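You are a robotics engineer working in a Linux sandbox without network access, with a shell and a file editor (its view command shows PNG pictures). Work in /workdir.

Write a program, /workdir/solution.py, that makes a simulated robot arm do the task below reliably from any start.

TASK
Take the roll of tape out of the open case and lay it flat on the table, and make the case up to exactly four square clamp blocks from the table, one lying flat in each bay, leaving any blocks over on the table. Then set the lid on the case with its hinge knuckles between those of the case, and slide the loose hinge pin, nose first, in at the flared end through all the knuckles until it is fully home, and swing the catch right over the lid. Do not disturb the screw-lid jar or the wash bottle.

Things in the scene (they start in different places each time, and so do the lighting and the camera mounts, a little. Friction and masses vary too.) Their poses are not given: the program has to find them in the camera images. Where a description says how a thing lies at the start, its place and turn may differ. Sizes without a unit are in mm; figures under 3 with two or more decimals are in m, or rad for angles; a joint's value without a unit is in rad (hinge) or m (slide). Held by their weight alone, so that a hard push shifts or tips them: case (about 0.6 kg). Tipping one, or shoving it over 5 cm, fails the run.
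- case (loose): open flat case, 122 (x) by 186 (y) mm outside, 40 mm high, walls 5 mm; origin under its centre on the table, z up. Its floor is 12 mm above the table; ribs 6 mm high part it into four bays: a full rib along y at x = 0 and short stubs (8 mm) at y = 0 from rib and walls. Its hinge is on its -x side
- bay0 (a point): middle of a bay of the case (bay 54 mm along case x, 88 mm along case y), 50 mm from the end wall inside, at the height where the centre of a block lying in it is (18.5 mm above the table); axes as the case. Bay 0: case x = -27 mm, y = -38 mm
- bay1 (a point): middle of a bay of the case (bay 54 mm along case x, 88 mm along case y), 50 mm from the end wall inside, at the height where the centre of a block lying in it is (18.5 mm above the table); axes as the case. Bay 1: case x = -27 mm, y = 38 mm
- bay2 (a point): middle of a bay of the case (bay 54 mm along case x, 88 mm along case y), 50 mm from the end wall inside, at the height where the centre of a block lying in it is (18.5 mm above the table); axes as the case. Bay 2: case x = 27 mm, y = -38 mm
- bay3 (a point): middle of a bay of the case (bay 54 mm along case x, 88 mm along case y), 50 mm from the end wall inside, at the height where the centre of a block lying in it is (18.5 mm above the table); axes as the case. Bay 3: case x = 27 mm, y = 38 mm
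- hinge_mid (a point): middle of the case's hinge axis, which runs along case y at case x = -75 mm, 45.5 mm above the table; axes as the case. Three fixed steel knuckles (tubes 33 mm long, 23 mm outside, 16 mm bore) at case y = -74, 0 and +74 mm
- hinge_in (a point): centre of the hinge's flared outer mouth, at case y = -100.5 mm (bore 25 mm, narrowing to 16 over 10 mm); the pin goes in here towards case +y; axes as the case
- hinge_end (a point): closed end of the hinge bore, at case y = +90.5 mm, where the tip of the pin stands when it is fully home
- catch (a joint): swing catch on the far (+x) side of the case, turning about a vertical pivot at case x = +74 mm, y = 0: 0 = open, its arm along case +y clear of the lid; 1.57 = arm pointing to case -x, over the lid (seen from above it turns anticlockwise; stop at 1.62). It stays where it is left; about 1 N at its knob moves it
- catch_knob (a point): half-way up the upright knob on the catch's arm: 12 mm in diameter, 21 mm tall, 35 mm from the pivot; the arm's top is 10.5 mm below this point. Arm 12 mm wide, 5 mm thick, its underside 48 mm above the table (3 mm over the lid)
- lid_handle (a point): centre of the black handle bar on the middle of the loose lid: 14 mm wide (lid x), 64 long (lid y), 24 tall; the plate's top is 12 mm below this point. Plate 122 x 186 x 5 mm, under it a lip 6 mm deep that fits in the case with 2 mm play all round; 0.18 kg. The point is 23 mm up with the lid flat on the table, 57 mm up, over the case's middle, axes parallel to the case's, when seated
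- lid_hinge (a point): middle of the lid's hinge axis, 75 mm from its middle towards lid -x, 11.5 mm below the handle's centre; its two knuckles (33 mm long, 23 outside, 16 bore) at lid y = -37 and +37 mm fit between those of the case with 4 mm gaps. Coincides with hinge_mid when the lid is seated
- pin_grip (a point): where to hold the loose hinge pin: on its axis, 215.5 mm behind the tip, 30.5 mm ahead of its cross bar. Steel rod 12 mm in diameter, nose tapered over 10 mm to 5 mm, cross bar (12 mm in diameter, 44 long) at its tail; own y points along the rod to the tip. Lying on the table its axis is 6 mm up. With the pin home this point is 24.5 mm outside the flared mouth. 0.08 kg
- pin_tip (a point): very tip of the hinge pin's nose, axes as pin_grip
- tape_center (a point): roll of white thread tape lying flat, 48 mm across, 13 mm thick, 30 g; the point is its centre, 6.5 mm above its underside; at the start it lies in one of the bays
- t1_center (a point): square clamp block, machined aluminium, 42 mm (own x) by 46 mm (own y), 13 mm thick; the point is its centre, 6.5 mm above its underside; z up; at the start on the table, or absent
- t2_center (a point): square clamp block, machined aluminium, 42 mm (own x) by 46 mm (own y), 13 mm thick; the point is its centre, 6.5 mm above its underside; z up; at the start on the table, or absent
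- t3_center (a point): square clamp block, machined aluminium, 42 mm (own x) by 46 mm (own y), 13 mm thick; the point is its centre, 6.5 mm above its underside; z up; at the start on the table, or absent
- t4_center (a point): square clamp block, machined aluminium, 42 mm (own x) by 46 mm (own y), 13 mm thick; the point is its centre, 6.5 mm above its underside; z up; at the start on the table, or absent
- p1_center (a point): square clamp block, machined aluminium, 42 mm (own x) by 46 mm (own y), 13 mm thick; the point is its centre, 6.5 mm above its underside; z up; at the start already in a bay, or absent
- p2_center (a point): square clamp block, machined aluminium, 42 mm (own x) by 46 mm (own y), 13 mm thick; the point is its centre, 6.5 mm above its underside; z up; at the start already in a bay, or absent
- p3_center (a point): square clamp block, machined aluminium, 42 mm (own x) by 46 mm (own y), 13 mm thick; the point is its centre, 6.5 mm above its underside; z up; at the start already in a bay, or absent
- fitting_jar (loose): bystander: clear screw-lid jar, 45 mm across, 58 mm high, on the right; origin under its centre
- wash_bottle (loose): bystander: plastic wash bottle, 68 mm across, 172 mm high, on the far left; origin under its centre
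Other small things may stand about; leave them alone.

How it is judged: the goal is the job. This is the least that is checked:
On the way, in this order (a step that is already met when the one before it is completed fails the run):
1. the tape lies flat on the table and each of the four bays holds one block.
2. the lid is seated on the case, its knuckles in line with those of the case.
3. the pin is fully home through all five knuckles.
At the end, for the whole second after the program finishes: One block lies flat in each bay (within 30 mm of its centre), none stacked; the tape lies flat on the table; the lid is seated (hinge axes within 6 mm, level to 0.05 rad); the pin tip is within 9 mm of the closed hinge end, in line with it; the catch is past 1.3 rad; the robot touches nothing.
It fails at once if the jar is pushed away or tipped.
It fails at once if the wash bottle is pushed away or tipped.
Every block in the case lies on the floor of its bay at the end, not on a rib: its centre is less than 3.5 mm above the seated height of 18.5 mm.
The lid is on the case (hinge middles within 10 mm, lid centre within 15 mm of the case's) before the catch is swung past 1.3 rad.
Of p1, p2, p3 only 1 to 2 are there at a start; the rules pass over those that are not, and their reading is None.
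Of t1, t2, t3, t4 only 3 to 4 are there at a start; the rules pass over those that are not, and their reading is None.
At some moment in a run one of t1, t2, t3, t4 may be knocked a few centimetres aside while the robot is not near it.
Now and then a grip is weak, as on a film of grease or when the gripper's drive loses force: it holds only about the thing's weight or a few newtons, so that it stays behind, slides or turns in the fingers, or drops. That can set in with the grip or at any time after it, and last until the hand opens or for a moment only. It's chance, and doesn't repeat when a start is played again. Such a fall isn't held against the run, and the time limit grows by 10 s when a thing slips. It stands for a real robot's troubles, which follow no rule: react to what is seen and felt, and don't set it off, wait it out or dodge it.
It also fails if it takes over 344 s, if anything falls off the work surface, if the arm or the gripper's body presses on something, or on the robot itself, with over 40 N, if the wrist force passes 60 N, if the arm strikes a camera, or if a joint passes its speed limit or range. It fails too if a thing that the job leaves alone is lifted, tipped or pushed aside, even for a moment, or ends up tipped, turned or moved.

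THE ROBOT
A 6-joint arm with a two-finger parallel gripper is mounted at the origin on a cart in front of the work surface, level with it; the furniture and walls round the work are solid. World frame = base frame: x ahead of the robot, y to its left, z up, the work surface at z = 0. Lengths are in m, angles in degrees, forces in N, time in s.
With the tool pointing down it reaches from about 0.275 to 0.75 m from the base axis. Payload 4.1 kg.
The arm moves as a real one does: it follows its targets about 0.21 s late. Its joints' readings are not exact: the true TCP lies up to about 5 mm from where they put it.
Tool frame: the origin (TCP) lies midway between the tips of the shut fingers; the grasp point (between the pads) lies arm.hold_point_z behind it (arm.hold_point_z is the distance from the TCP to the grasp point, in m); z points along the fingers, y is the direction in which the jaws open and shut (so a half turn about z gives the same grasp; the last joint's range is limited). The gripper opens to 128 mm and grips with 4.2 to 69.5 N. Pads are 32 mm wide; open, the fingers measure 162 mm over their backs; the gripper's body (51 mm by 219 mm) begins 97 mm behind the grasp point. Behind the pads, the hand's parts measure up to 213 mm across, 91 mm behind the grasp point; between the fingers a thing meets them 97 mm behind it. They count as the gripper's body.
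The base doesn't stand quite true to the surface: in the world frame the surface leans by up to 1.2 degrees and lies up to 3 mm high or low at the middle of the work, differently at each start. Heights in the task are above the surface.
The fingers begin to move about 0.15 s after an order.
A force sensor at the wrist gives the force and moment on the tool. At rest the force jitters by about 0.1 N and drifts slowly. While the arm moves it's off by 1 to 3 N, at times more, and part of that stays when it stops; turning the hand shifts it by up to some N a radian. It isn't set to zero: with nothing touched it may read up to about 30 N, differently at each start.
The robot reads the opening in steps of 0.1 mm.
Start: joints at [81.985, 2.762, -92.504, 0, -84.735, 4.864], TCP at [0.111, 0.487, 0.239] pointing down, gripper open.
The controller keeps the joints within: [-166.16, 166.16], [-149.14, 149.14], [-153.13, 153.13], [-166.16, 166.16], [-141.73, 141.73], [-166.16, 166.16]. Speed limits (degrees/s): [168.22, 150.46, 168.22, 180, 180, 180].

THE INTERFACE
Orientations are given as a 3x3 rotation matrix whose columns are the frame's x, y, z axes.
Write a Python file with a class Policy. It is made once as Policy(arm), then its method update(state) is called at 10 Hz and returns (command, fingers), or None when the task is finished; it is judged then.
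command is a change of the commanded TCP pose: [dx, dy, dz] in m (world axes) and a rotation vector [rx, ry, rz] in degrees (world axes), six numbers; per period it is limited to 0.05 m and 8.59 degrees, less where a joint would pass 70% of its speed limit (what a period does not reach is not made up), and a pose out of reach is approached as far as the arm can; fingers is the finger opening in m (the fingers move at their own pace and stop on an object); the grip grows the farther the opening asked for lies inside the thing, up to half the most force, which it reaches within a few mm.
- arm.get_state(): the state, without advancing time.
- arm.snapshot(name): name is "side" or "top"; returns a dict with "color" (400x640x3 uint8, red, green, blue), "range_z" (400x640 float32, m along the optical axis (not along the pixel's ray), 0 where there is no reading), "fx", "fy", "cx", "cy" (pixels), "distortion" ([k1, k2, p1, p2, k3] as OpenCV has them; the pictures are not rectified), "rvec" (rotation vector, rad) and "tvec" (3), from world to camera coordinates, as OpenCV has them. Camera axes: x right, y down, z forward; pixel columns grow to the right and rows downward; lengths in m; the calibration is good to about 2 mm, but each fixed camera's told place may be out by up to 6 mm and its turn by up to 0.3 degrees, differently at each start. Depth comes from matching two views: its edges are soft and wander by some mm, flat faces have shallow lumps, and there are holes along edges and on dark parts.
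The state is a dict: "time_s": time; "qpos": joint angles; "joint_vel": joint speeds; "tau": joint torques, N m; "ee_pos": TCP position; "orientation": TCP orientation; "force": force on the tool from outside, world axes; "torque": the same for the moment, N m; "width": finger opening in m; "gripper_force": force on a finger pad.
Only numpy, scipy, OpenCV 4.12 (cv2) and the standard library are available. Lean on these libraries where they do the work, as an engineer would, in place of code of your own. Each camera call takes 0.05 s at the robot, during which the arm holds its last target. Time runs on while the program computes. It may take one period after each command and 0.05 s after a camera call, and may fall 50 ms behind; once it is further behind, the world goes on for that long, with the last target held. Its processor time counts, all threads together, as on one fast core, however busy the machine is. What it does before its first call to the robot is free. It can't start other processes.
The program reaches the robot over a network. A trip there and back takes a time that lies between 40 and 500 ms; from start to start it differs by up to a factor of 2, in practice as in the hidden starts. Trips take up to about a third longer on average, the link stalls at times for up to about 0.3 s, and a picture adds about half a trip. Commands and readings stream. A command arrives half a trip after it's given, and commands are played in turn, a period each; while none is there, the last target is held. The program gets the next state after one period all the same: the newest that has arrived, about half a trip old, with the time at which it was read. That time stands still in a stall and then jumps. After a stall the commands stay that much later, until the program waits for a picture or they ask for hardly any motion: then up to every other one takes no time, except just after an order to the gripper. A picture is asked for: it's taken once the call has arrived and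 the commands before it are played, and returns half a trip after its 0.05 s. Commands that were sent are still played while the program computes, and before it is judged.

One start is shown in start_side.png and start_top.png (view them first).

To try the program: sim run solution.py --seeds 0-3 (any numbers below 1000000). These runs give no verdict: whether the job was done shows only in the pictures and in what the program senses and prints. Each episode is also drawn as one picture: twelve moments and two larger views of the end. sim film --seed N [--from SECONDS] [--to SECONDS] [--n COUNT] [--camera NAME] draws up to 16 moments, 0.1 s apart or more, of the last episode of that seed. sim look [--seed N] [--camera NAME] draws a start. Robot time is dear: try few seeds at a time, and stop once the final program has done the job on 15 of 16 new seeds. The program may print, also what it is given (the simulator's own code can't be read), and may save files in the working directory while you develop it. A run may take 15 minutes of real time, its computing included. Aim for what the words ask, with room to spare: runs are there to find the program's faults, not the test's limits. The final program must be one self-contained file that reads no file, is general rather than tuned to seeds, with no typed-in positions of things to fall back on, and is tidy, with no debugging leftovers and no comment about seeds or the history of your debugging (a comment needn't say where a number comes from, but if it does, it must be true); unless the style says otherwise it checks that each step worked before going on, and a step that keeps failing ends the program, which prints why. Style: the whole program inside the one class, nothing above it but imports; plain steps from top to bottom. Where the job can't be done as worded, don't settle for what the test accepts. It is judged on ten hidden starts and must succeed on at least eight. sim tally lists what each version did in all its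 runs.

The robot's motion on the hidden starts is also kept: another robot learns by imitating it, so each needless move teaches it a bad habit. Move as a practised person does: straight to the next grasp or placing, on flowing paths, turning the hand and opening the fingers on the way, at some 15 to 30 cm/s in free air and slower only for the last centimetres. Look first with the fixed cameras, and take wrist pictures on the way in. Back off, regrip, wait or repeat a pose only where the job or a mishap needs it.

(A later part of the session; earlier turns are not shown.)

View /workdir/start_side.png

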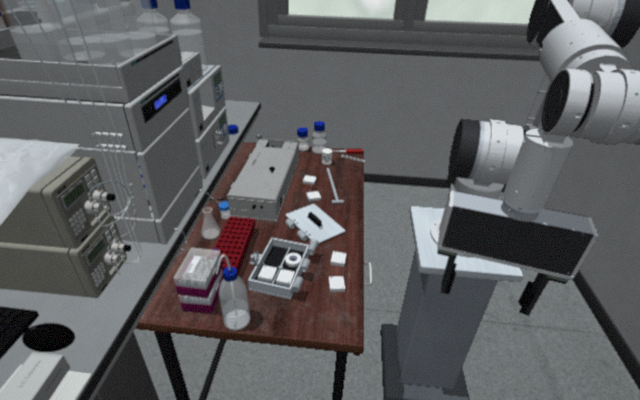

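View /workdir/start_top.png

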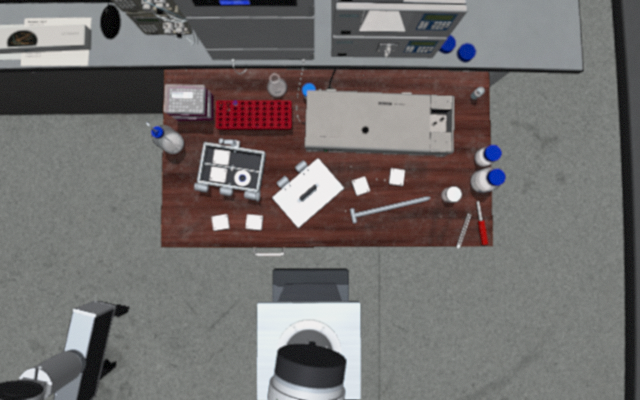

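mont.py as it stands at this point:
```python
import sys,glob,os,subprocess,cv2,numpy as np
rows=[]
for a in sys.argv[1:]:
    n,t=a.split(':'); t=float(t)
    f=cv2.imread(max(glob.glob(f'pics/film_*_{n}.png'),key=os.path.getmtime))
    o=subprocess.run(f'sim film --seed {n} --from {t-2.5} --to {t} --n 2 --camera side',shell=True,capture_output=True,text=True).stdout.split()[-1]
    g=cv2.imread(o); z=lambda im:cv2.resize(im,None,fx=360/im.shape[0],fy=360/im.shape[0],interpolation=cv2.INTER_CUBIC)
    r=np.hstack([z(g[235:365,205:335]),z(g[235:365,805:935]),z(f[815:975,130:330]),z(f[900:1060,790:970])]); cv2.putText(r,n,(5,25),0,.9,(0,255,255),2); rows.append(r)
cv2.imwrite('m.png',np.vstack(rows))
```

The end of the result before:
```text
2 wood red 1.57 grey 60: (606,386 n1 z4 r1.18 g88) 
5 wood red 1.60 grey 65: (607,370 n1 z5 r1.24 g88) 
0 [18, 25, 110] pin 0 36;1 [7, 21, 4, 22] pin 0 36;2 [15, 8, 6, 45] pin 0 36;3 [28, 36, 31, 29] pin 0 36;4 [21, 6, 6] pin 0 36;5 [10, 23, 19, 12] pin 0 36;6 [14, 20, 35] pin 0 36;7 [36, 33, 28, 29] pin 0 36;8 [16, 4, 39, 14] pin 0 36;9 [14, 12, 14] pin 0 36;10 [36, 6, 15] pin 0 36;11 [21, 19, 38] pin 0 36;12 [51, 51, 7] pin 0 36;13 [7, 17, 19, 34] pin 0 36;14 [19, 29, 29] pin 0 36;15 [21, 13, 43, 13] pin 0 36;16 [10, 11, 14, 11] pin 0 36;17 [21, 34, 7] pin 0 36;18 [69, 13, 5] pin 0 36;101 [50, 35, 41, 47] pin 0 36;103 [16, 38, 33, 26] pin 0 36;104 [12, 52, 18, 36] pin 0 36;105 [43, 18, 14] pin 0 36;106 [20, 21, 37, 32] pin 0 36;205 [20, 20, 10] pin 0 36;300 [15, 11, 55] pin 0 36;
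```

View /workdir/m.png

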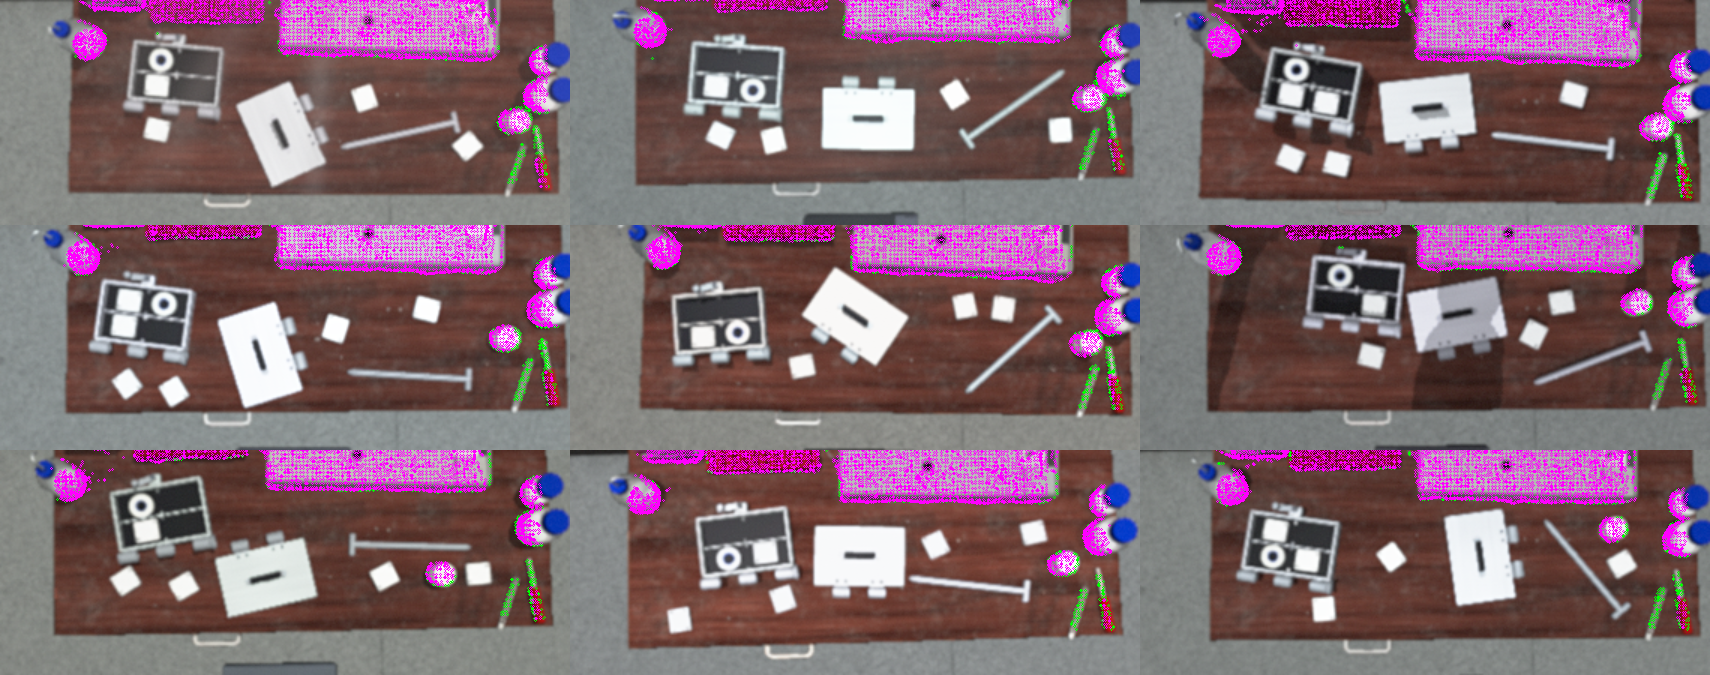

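```bash
cd /workdir && awk 'length>120{print FNR": "length}' solution.py; sim run solution.py --seeds 400-403 | sed 's/(forces.*limit)//'
```

```text
seed 400: ran (60.5 s, 0.72 s of it while the program computed)
  peaks : {'wrist_N': 15.51, 'joint_speed': 0.41}
  printed:
    Done: the case is packed, lidded, pinned and latched.
seed 401: ran (68.9 s, 0.78 s of it while the program computed)
  peaks : {'wrist_N': 12.08, 'joint_speed': 0.35}
  printed:
    Done: the case is packed, lidded, pinned and latched.
seed 402: ran (94.23 s, 0.95 s of it while the program computed)
  peaks : {'wrist_N': 12.9, 'joint_speed': 0.53}
  printed:
    slide_pin_home: the pin has sagged in the fingers
    slide_pin_home: the pin slipped out of the fingers
    Done: the case is packed, lidded, pinned and latched.
seed 403: ran (77.64 s, 0.66 s of it while the program computed)
  peaks : {'wrist_N': 14.01, 'joint_speed': 0.44}
  printed:
    Done: the case is packed, lidded, pinned and latched.
seed 400 drawn, picture: /workdir/pics/film_71_400.png
seed 401 drawn, picture: /workdir/pics/film_71_401.png
seed 402 drawn, picture: /workdir/pics/film_71_402.png
seed 403 drawn, picture: /workdir/pics/film_71_403.png
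4 run
```

```bash
cd /workdir && sim run solution.py --seeds 404-407 | sed 's/(forces.*limit)//'; python3 mont.py 400:29 401:36 402:36 403:39
```

View /workdir/m.png

```text
seed 404: ran (74.16 s, 0.59 s of it while the program computed)
  peaks : {'wrist_N': 11.24, 'joint_speed': 0.46}
  printed:
    Done: the case is packed, lidded, pinned and latched.
seed 405: ran (75.53 s, 0.62 s of it while the program computed)
  peaks : {'wrist_N': 12.08, 'joint_speed': 0.41}
  printed:
    Done: the case is packed, lidded, pinned and latched.
seed 406: ran (57.16 s, 0.45 s of it while the program computed)
  peaks : {'wrist_N': 15.92, 'joint_speed': 0.45}
  printed:
    Done: the case is packed, lidded, pinned and latched.
seed 407: ran (60.23 s, 0.68 s of it while the program computed)
  peaks : {'wrist_N': 9.37, 'joint_speed': 0.32}
  printed:
    Done: the case is packed, lidded, pinned and latched.
seed 404 drawn, picture: /workdir/pics/film_75_404.png
seed 405 drawn, picture: /workdir/pics/film_75_405.png
seed 406 drawn, picture: /workdir/pics/film_75_406.png
seed 407 drawn, picture: /workdir/pics/film_75_407.png
4 run
```

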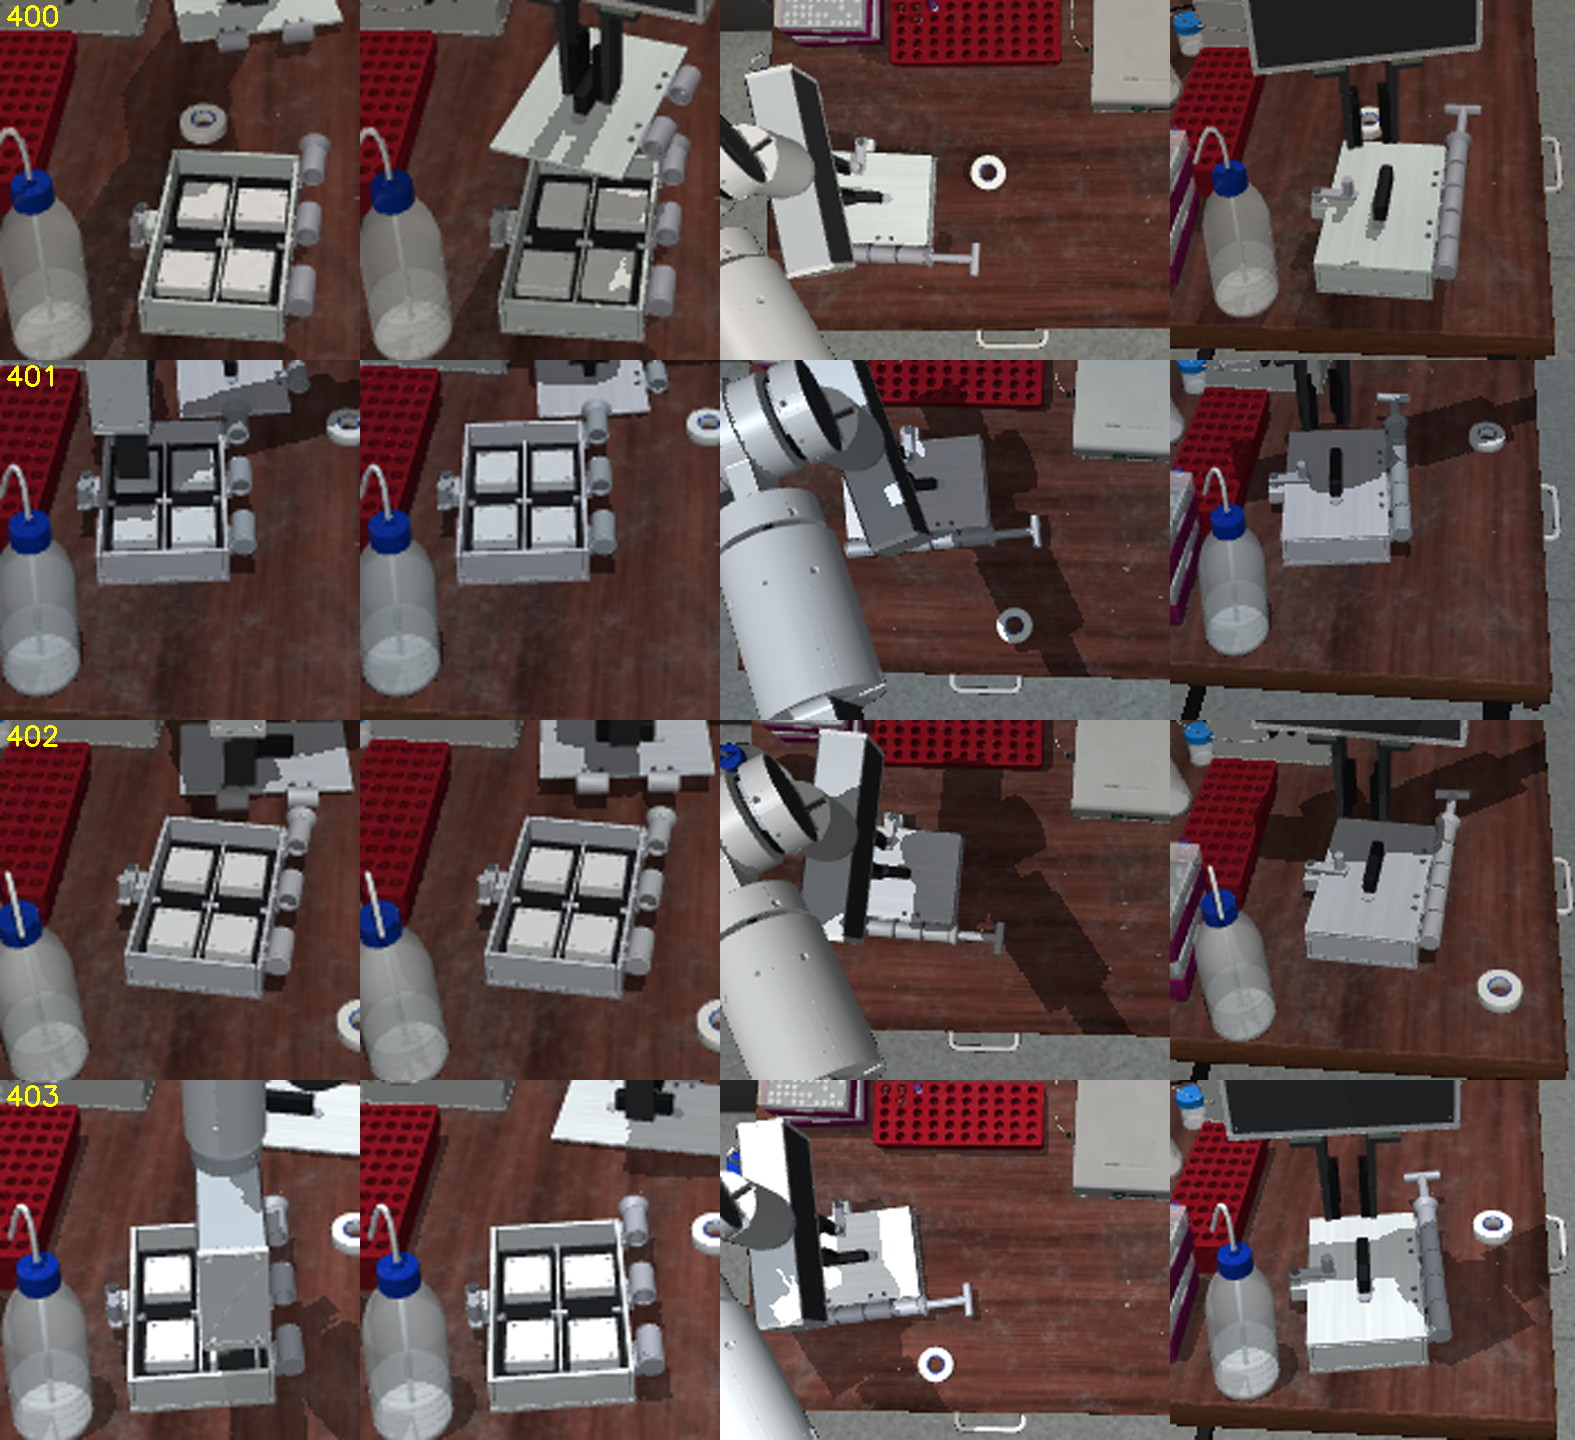

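```bash
cd /workdir && sim run solution.py --seeds 408-411 | sed 's/(forces.*limit)//'; python3 mont.py 404:39 405:39 406:27 407:29
```

View /workdir/m.png

```text
seed 408: ran (68.63 s, 0.56 s of it while the program computed)
  peaks : {'wrist_N': 12.75, 'joint_speed': 0.37}
  printed:
    Done: the case is packed, lidded, pinned and latched.
seed 409: ran (69.89 s, 0.74 s of it while the program computed)
  peaks : {'wrist_N': 14.69, 'joint_speed': 0.48}
  printed:
    Done: the case is packed, lidded, pinned and latched.
seed 410: ran (68.81 s, 0.61 s of it while the program computed)
  peaks : {'wrist_N': 14.67, 'joint_speed': 0.44}
  printed:
    Done: the case is packed, lidded, pinned and latched.
seed 411: ran (58.76 s, 0.53 s of it while the program computed)
  peaks : {'wrist_N': 14.22, 'joint_speed': 0.33}
  printed:
    Done: the case is packed, lidded, pinned and latched.
seed 408 drawn, picture: /workdir/pics/film_79_408.png
seed 409 drawn, picture: /workdir/pics/film_79_409.png
seed 410 drawn, picture: /workdir/pics/film_79_410.png
seed 411 drawn, picture: /workdir/pics/film_79_411.png
4 run
```

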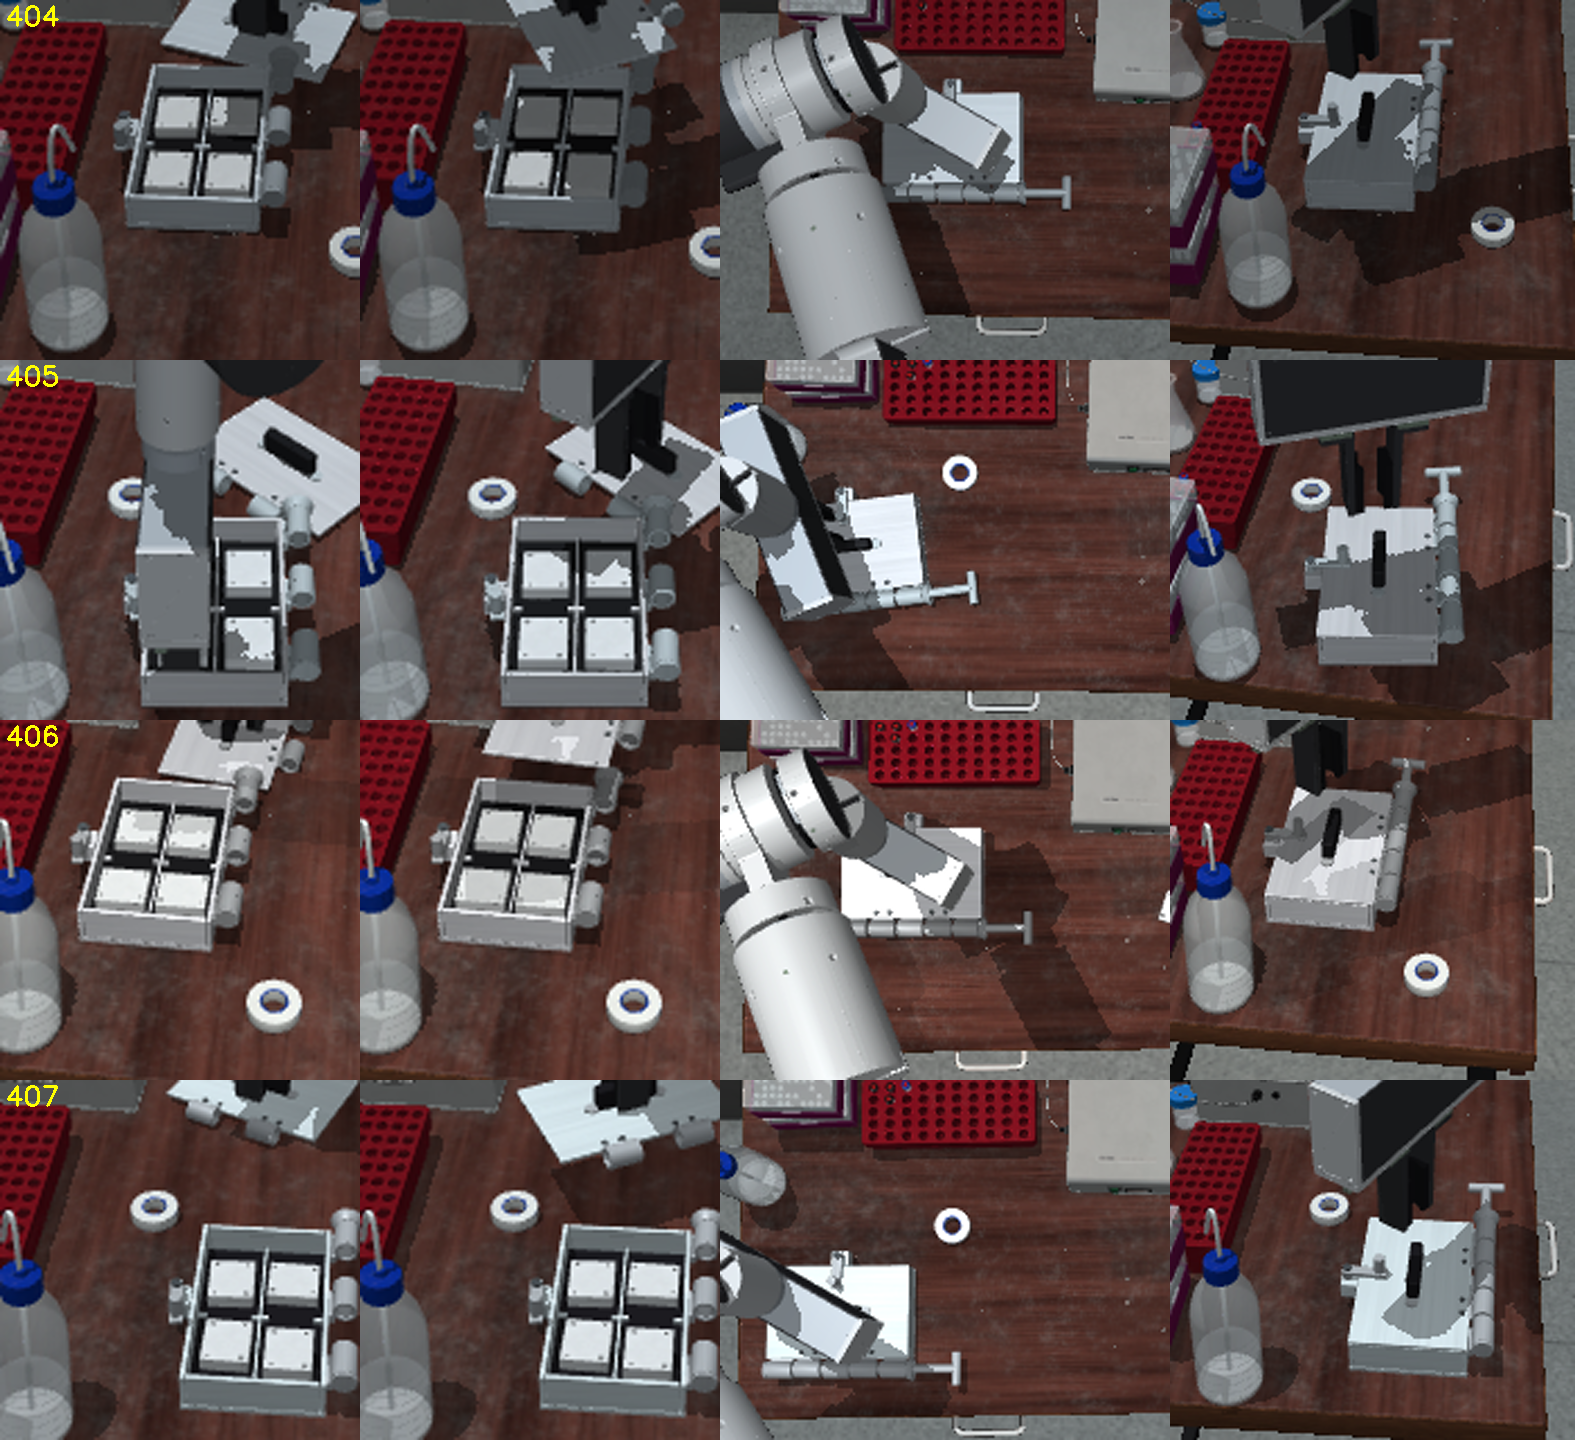

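```bash
cd /workdir && sim tally | tail -2; sim run solution.py --seeds 412-415 | sed 's/(forces.*limit)//'; python3 mont.py 408:35 409:36 410:35 411:28
```

View /workdir/m.png

```text
version 21, dbg.py: 1 runs, on seeds 300; peak wrist force 9 N, highest fall 2 mm, largest shift of a thing to be left alone 0 mm
version 22, solution.py as it stands: 12 runs, on seeds 400-411; peak wrist force 16 N, highest fall 6 mm, largest shift of a thing to be left alone 0 mm
seed 412: ran (76.38 s, 0.65 s of it while the program computed)
  peaks : {'wrist_N': 16.14, 'joint_speed': 0.44}
  printed:
    Done: the case is packed, lidded, pinned and latched.
seed 413: ran (59.82 s, 0.53 s of it while the program computed)
  peaks : {'wrist_N': 8.39, 'joint_speed': 0.48}
  printed:
    Done: the case is packed, lidded, pinned and latched.
seed 414: ran (65.88 s, 0.54 s of it while the program computed)
  peaks : {'wrist_N': 19.17, 'joint_speed': 0.44}
  printed:
    Done: the case is packed, lidded, pinned and latched.
seed 415: ran (58.36 s, 0.5 s of it while the program computed)
  peaks : {'wrist_N': 14.48, 'joint_speed': 0.47}
  printed:
    Done: the case is packed, lidded, pinned and latched.
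seed 412 drawn, picture: /workdir/pics/film_83_412.png
seed 413 drawn, picture: /workdir/pics/film_83_413.png
seed 414 drawn, picture: /workdir/pics/film_83_414.png
seed 415 drawn, picture: /workdir/pics/film_83_415.png
4 run
```

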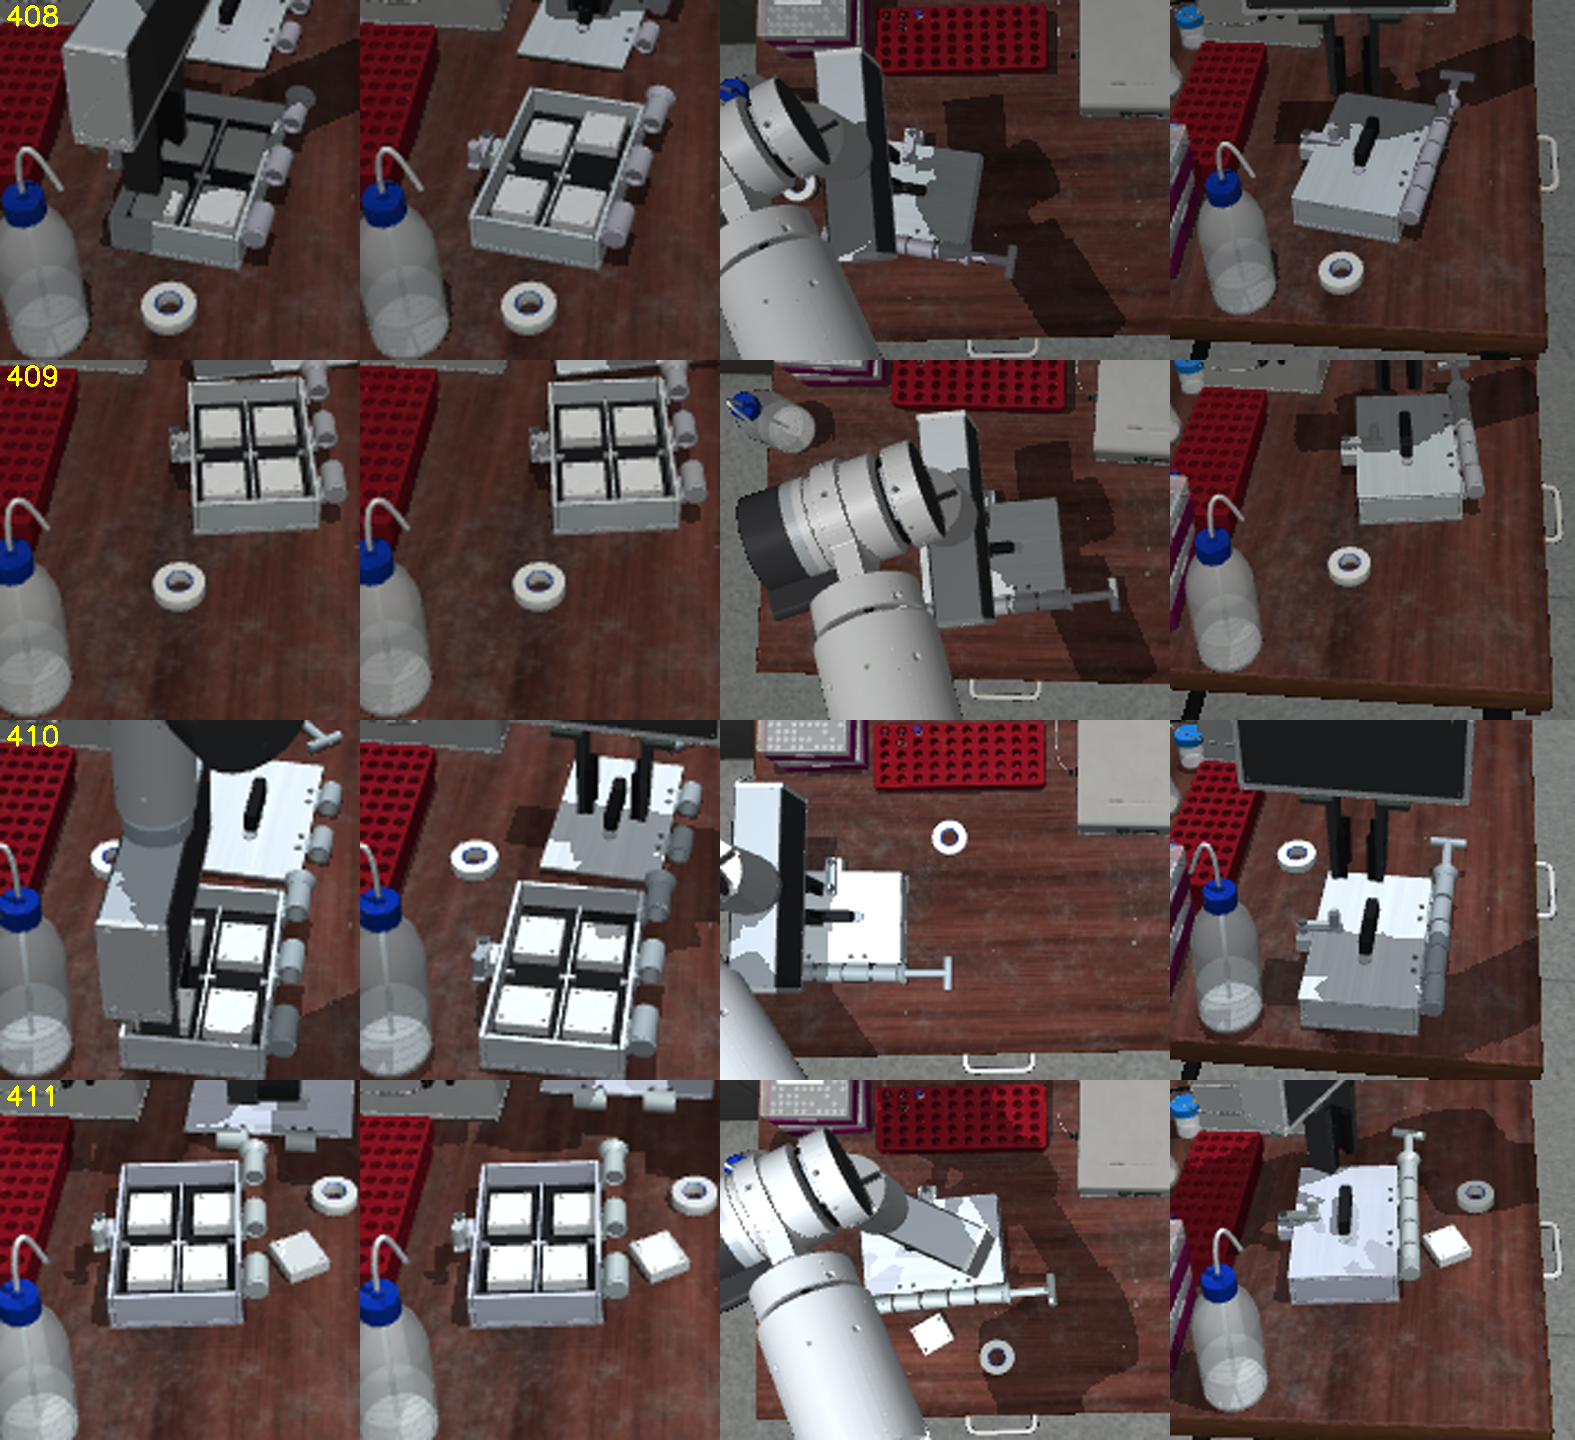

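```bash
cd /workdir && python3 mont.py 412:40 413:28 414:33 415:28; sim tally | tail -14; head -15 solution.py; grep -n -i "seed\|debug\|open(\|pickle" solution.py; grep -n "print(" solution.py; wc -l solution.py
```

View /workdir/m.png

```text
versions 1-10: 33 runs
version 11, dbg.py: 3 runs, on seeds 13-15; peak wrist force 14 N, highest fall 34 mm, largest shift of a thing to be left alone 0 mm
version 12, dbg.py: 3 runs, on seeds 16-18; peak wrist force 62 N, highest fall 77 mm, largest shift of a thing to be left alone 0 mm
version 13, dbg.py: 3 runs, on seeds 16-18; peak wrist force 13 N, highest fall 28 mm, largest shift of a thing to be left alone 0 mm
version 14, solution.py: 4 runs, on seeds 100-103; peak wrist force 65 N, highest fall 0 mm, largest shift of a thing to be left alone 0 mm
version 15, dbg.py: 1 runs, on seeds 101; peak wrist force 64 N, highest fall 0 mm, largest shift of a thing to be left alone 0 mm
version 16, dbg.py: 2 runs, on seeds 101,103; peak wrist force 13 N, highest fall 0 mm, largest shift of a thing to be left alone 0 mm
version 17, dbg.py: 4 runs, on seeds 103-106; peak wrist force 18 N, highest fall 1 mm, largest shift of a thing to be left alone 0 mm
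version 18, solution.py: 8 runs, on seeds 200-207; peak wrist force 16 N, highest fall 1 mm, largest shift of a thing to be left alone 0 mm
version 19, dbg.py: 1 runs, on seeds 205; peak wrist force 12 N, highest fall 0 mm, largest shift of a thing to be left alone 0 mm
version 20, solution.py: 4 runs, on seeds 300-303; peak wrist force 17 N, highest fall 0 mm, largest shift of a thing to be left alone 0 mm
version 21, dbg.py: 1 runs, on seeds 300; peak wrist force 9 N, highest fall 2 mm, largest shift of a thing to be left alone 0 mm
version 22, solution.py as it stands: 16 runs, on seeds 400-415; peak wrist force 19 N, highest fall 6 mm, largest shift of a thing to be left alone 0 mm
from collections import Counter
from itertools import product
from types import SimpleNamespace as Record

import cv2
import numpy as np
from numpy.linalg import inv, norm
from scipy import ndimage
from scipy.optimize import least_squares
from scipy.spatial import KDTree
from scipy.spatial.distance import cdist
from scipy.spatial.transform import Rotation


class Policy:
68:                print("Done: the case is packed, lidded, pinned and latched.")
72:                print(f"{step.__name__}: {why}")
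75:                    print(f"Giving up: {step.__name__} failed {self.TRIES} times.")
1163 solution.py
```

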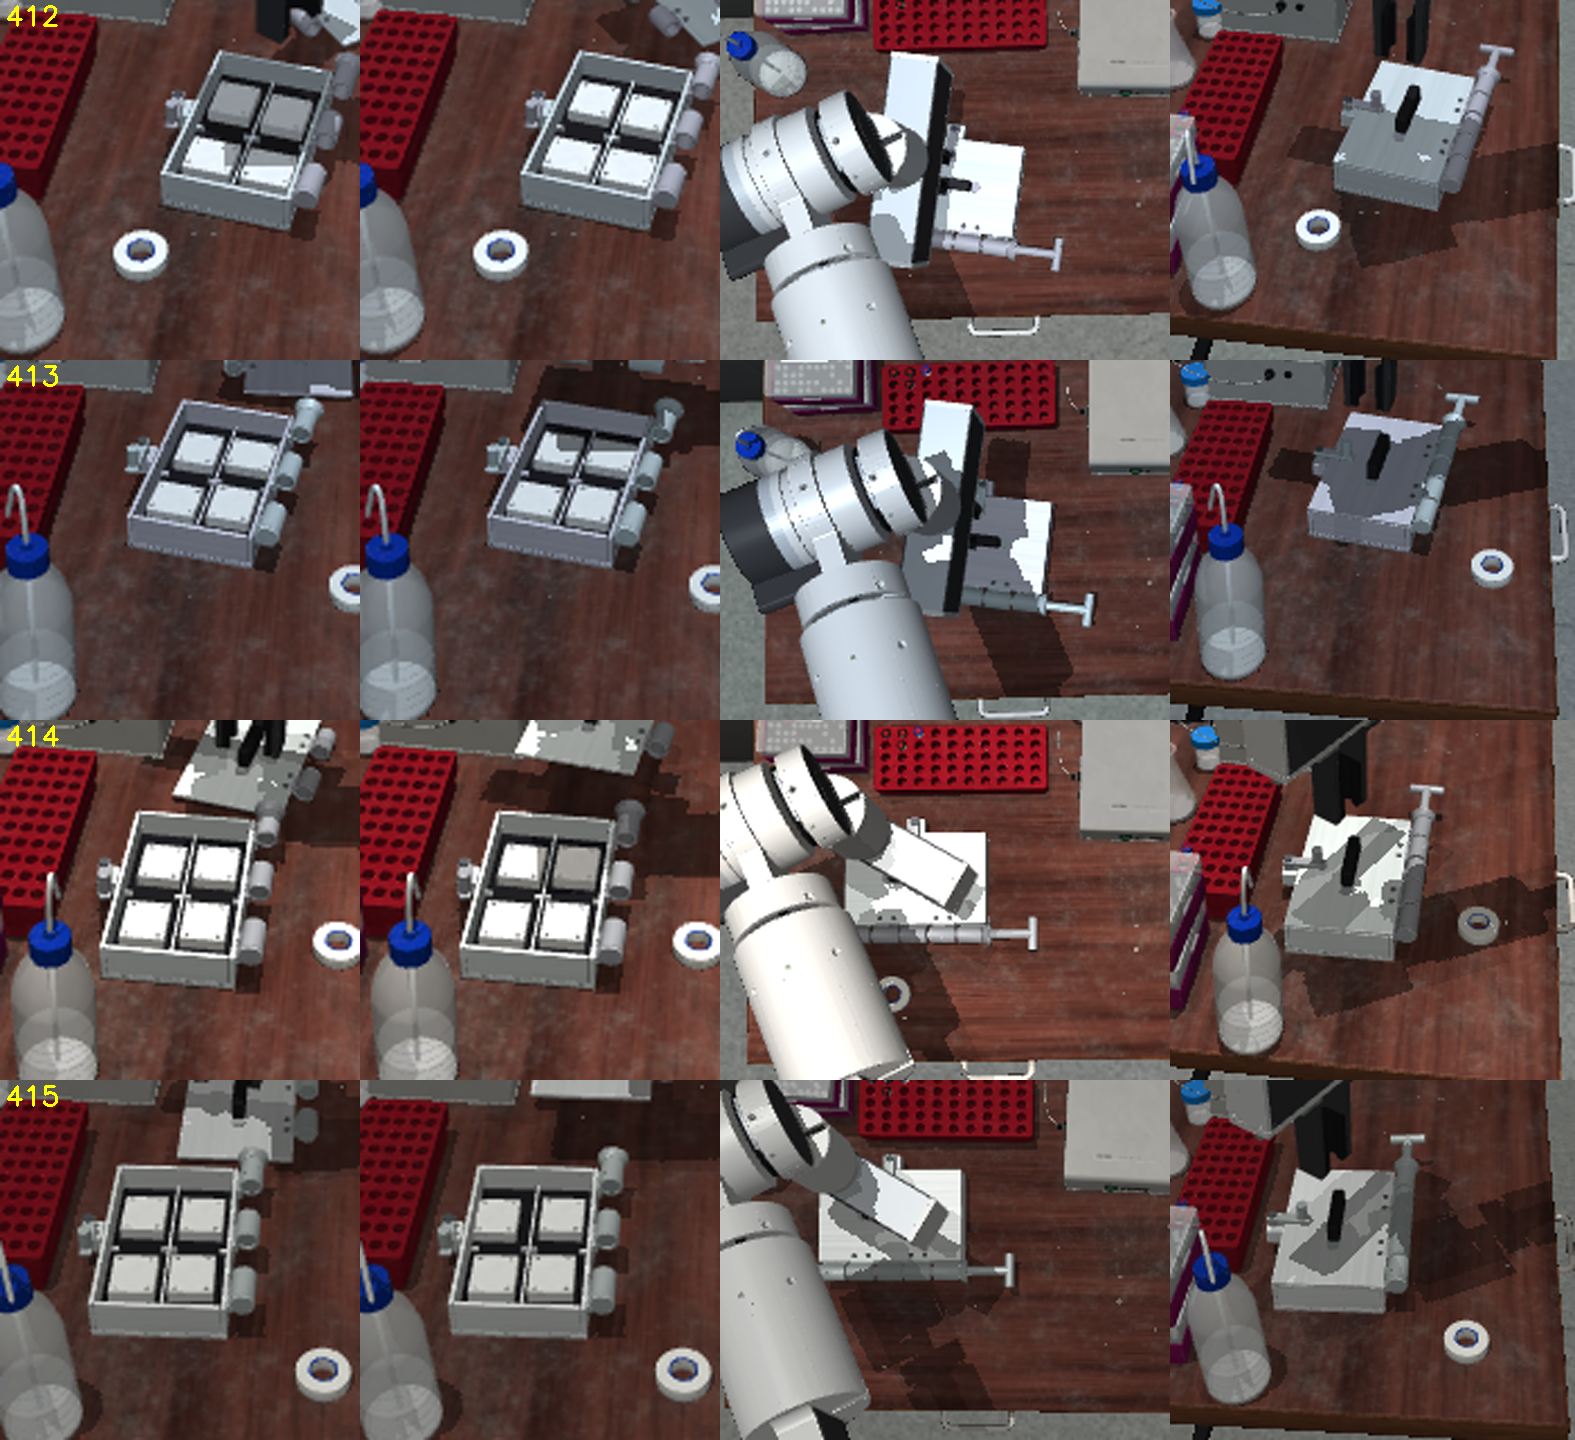

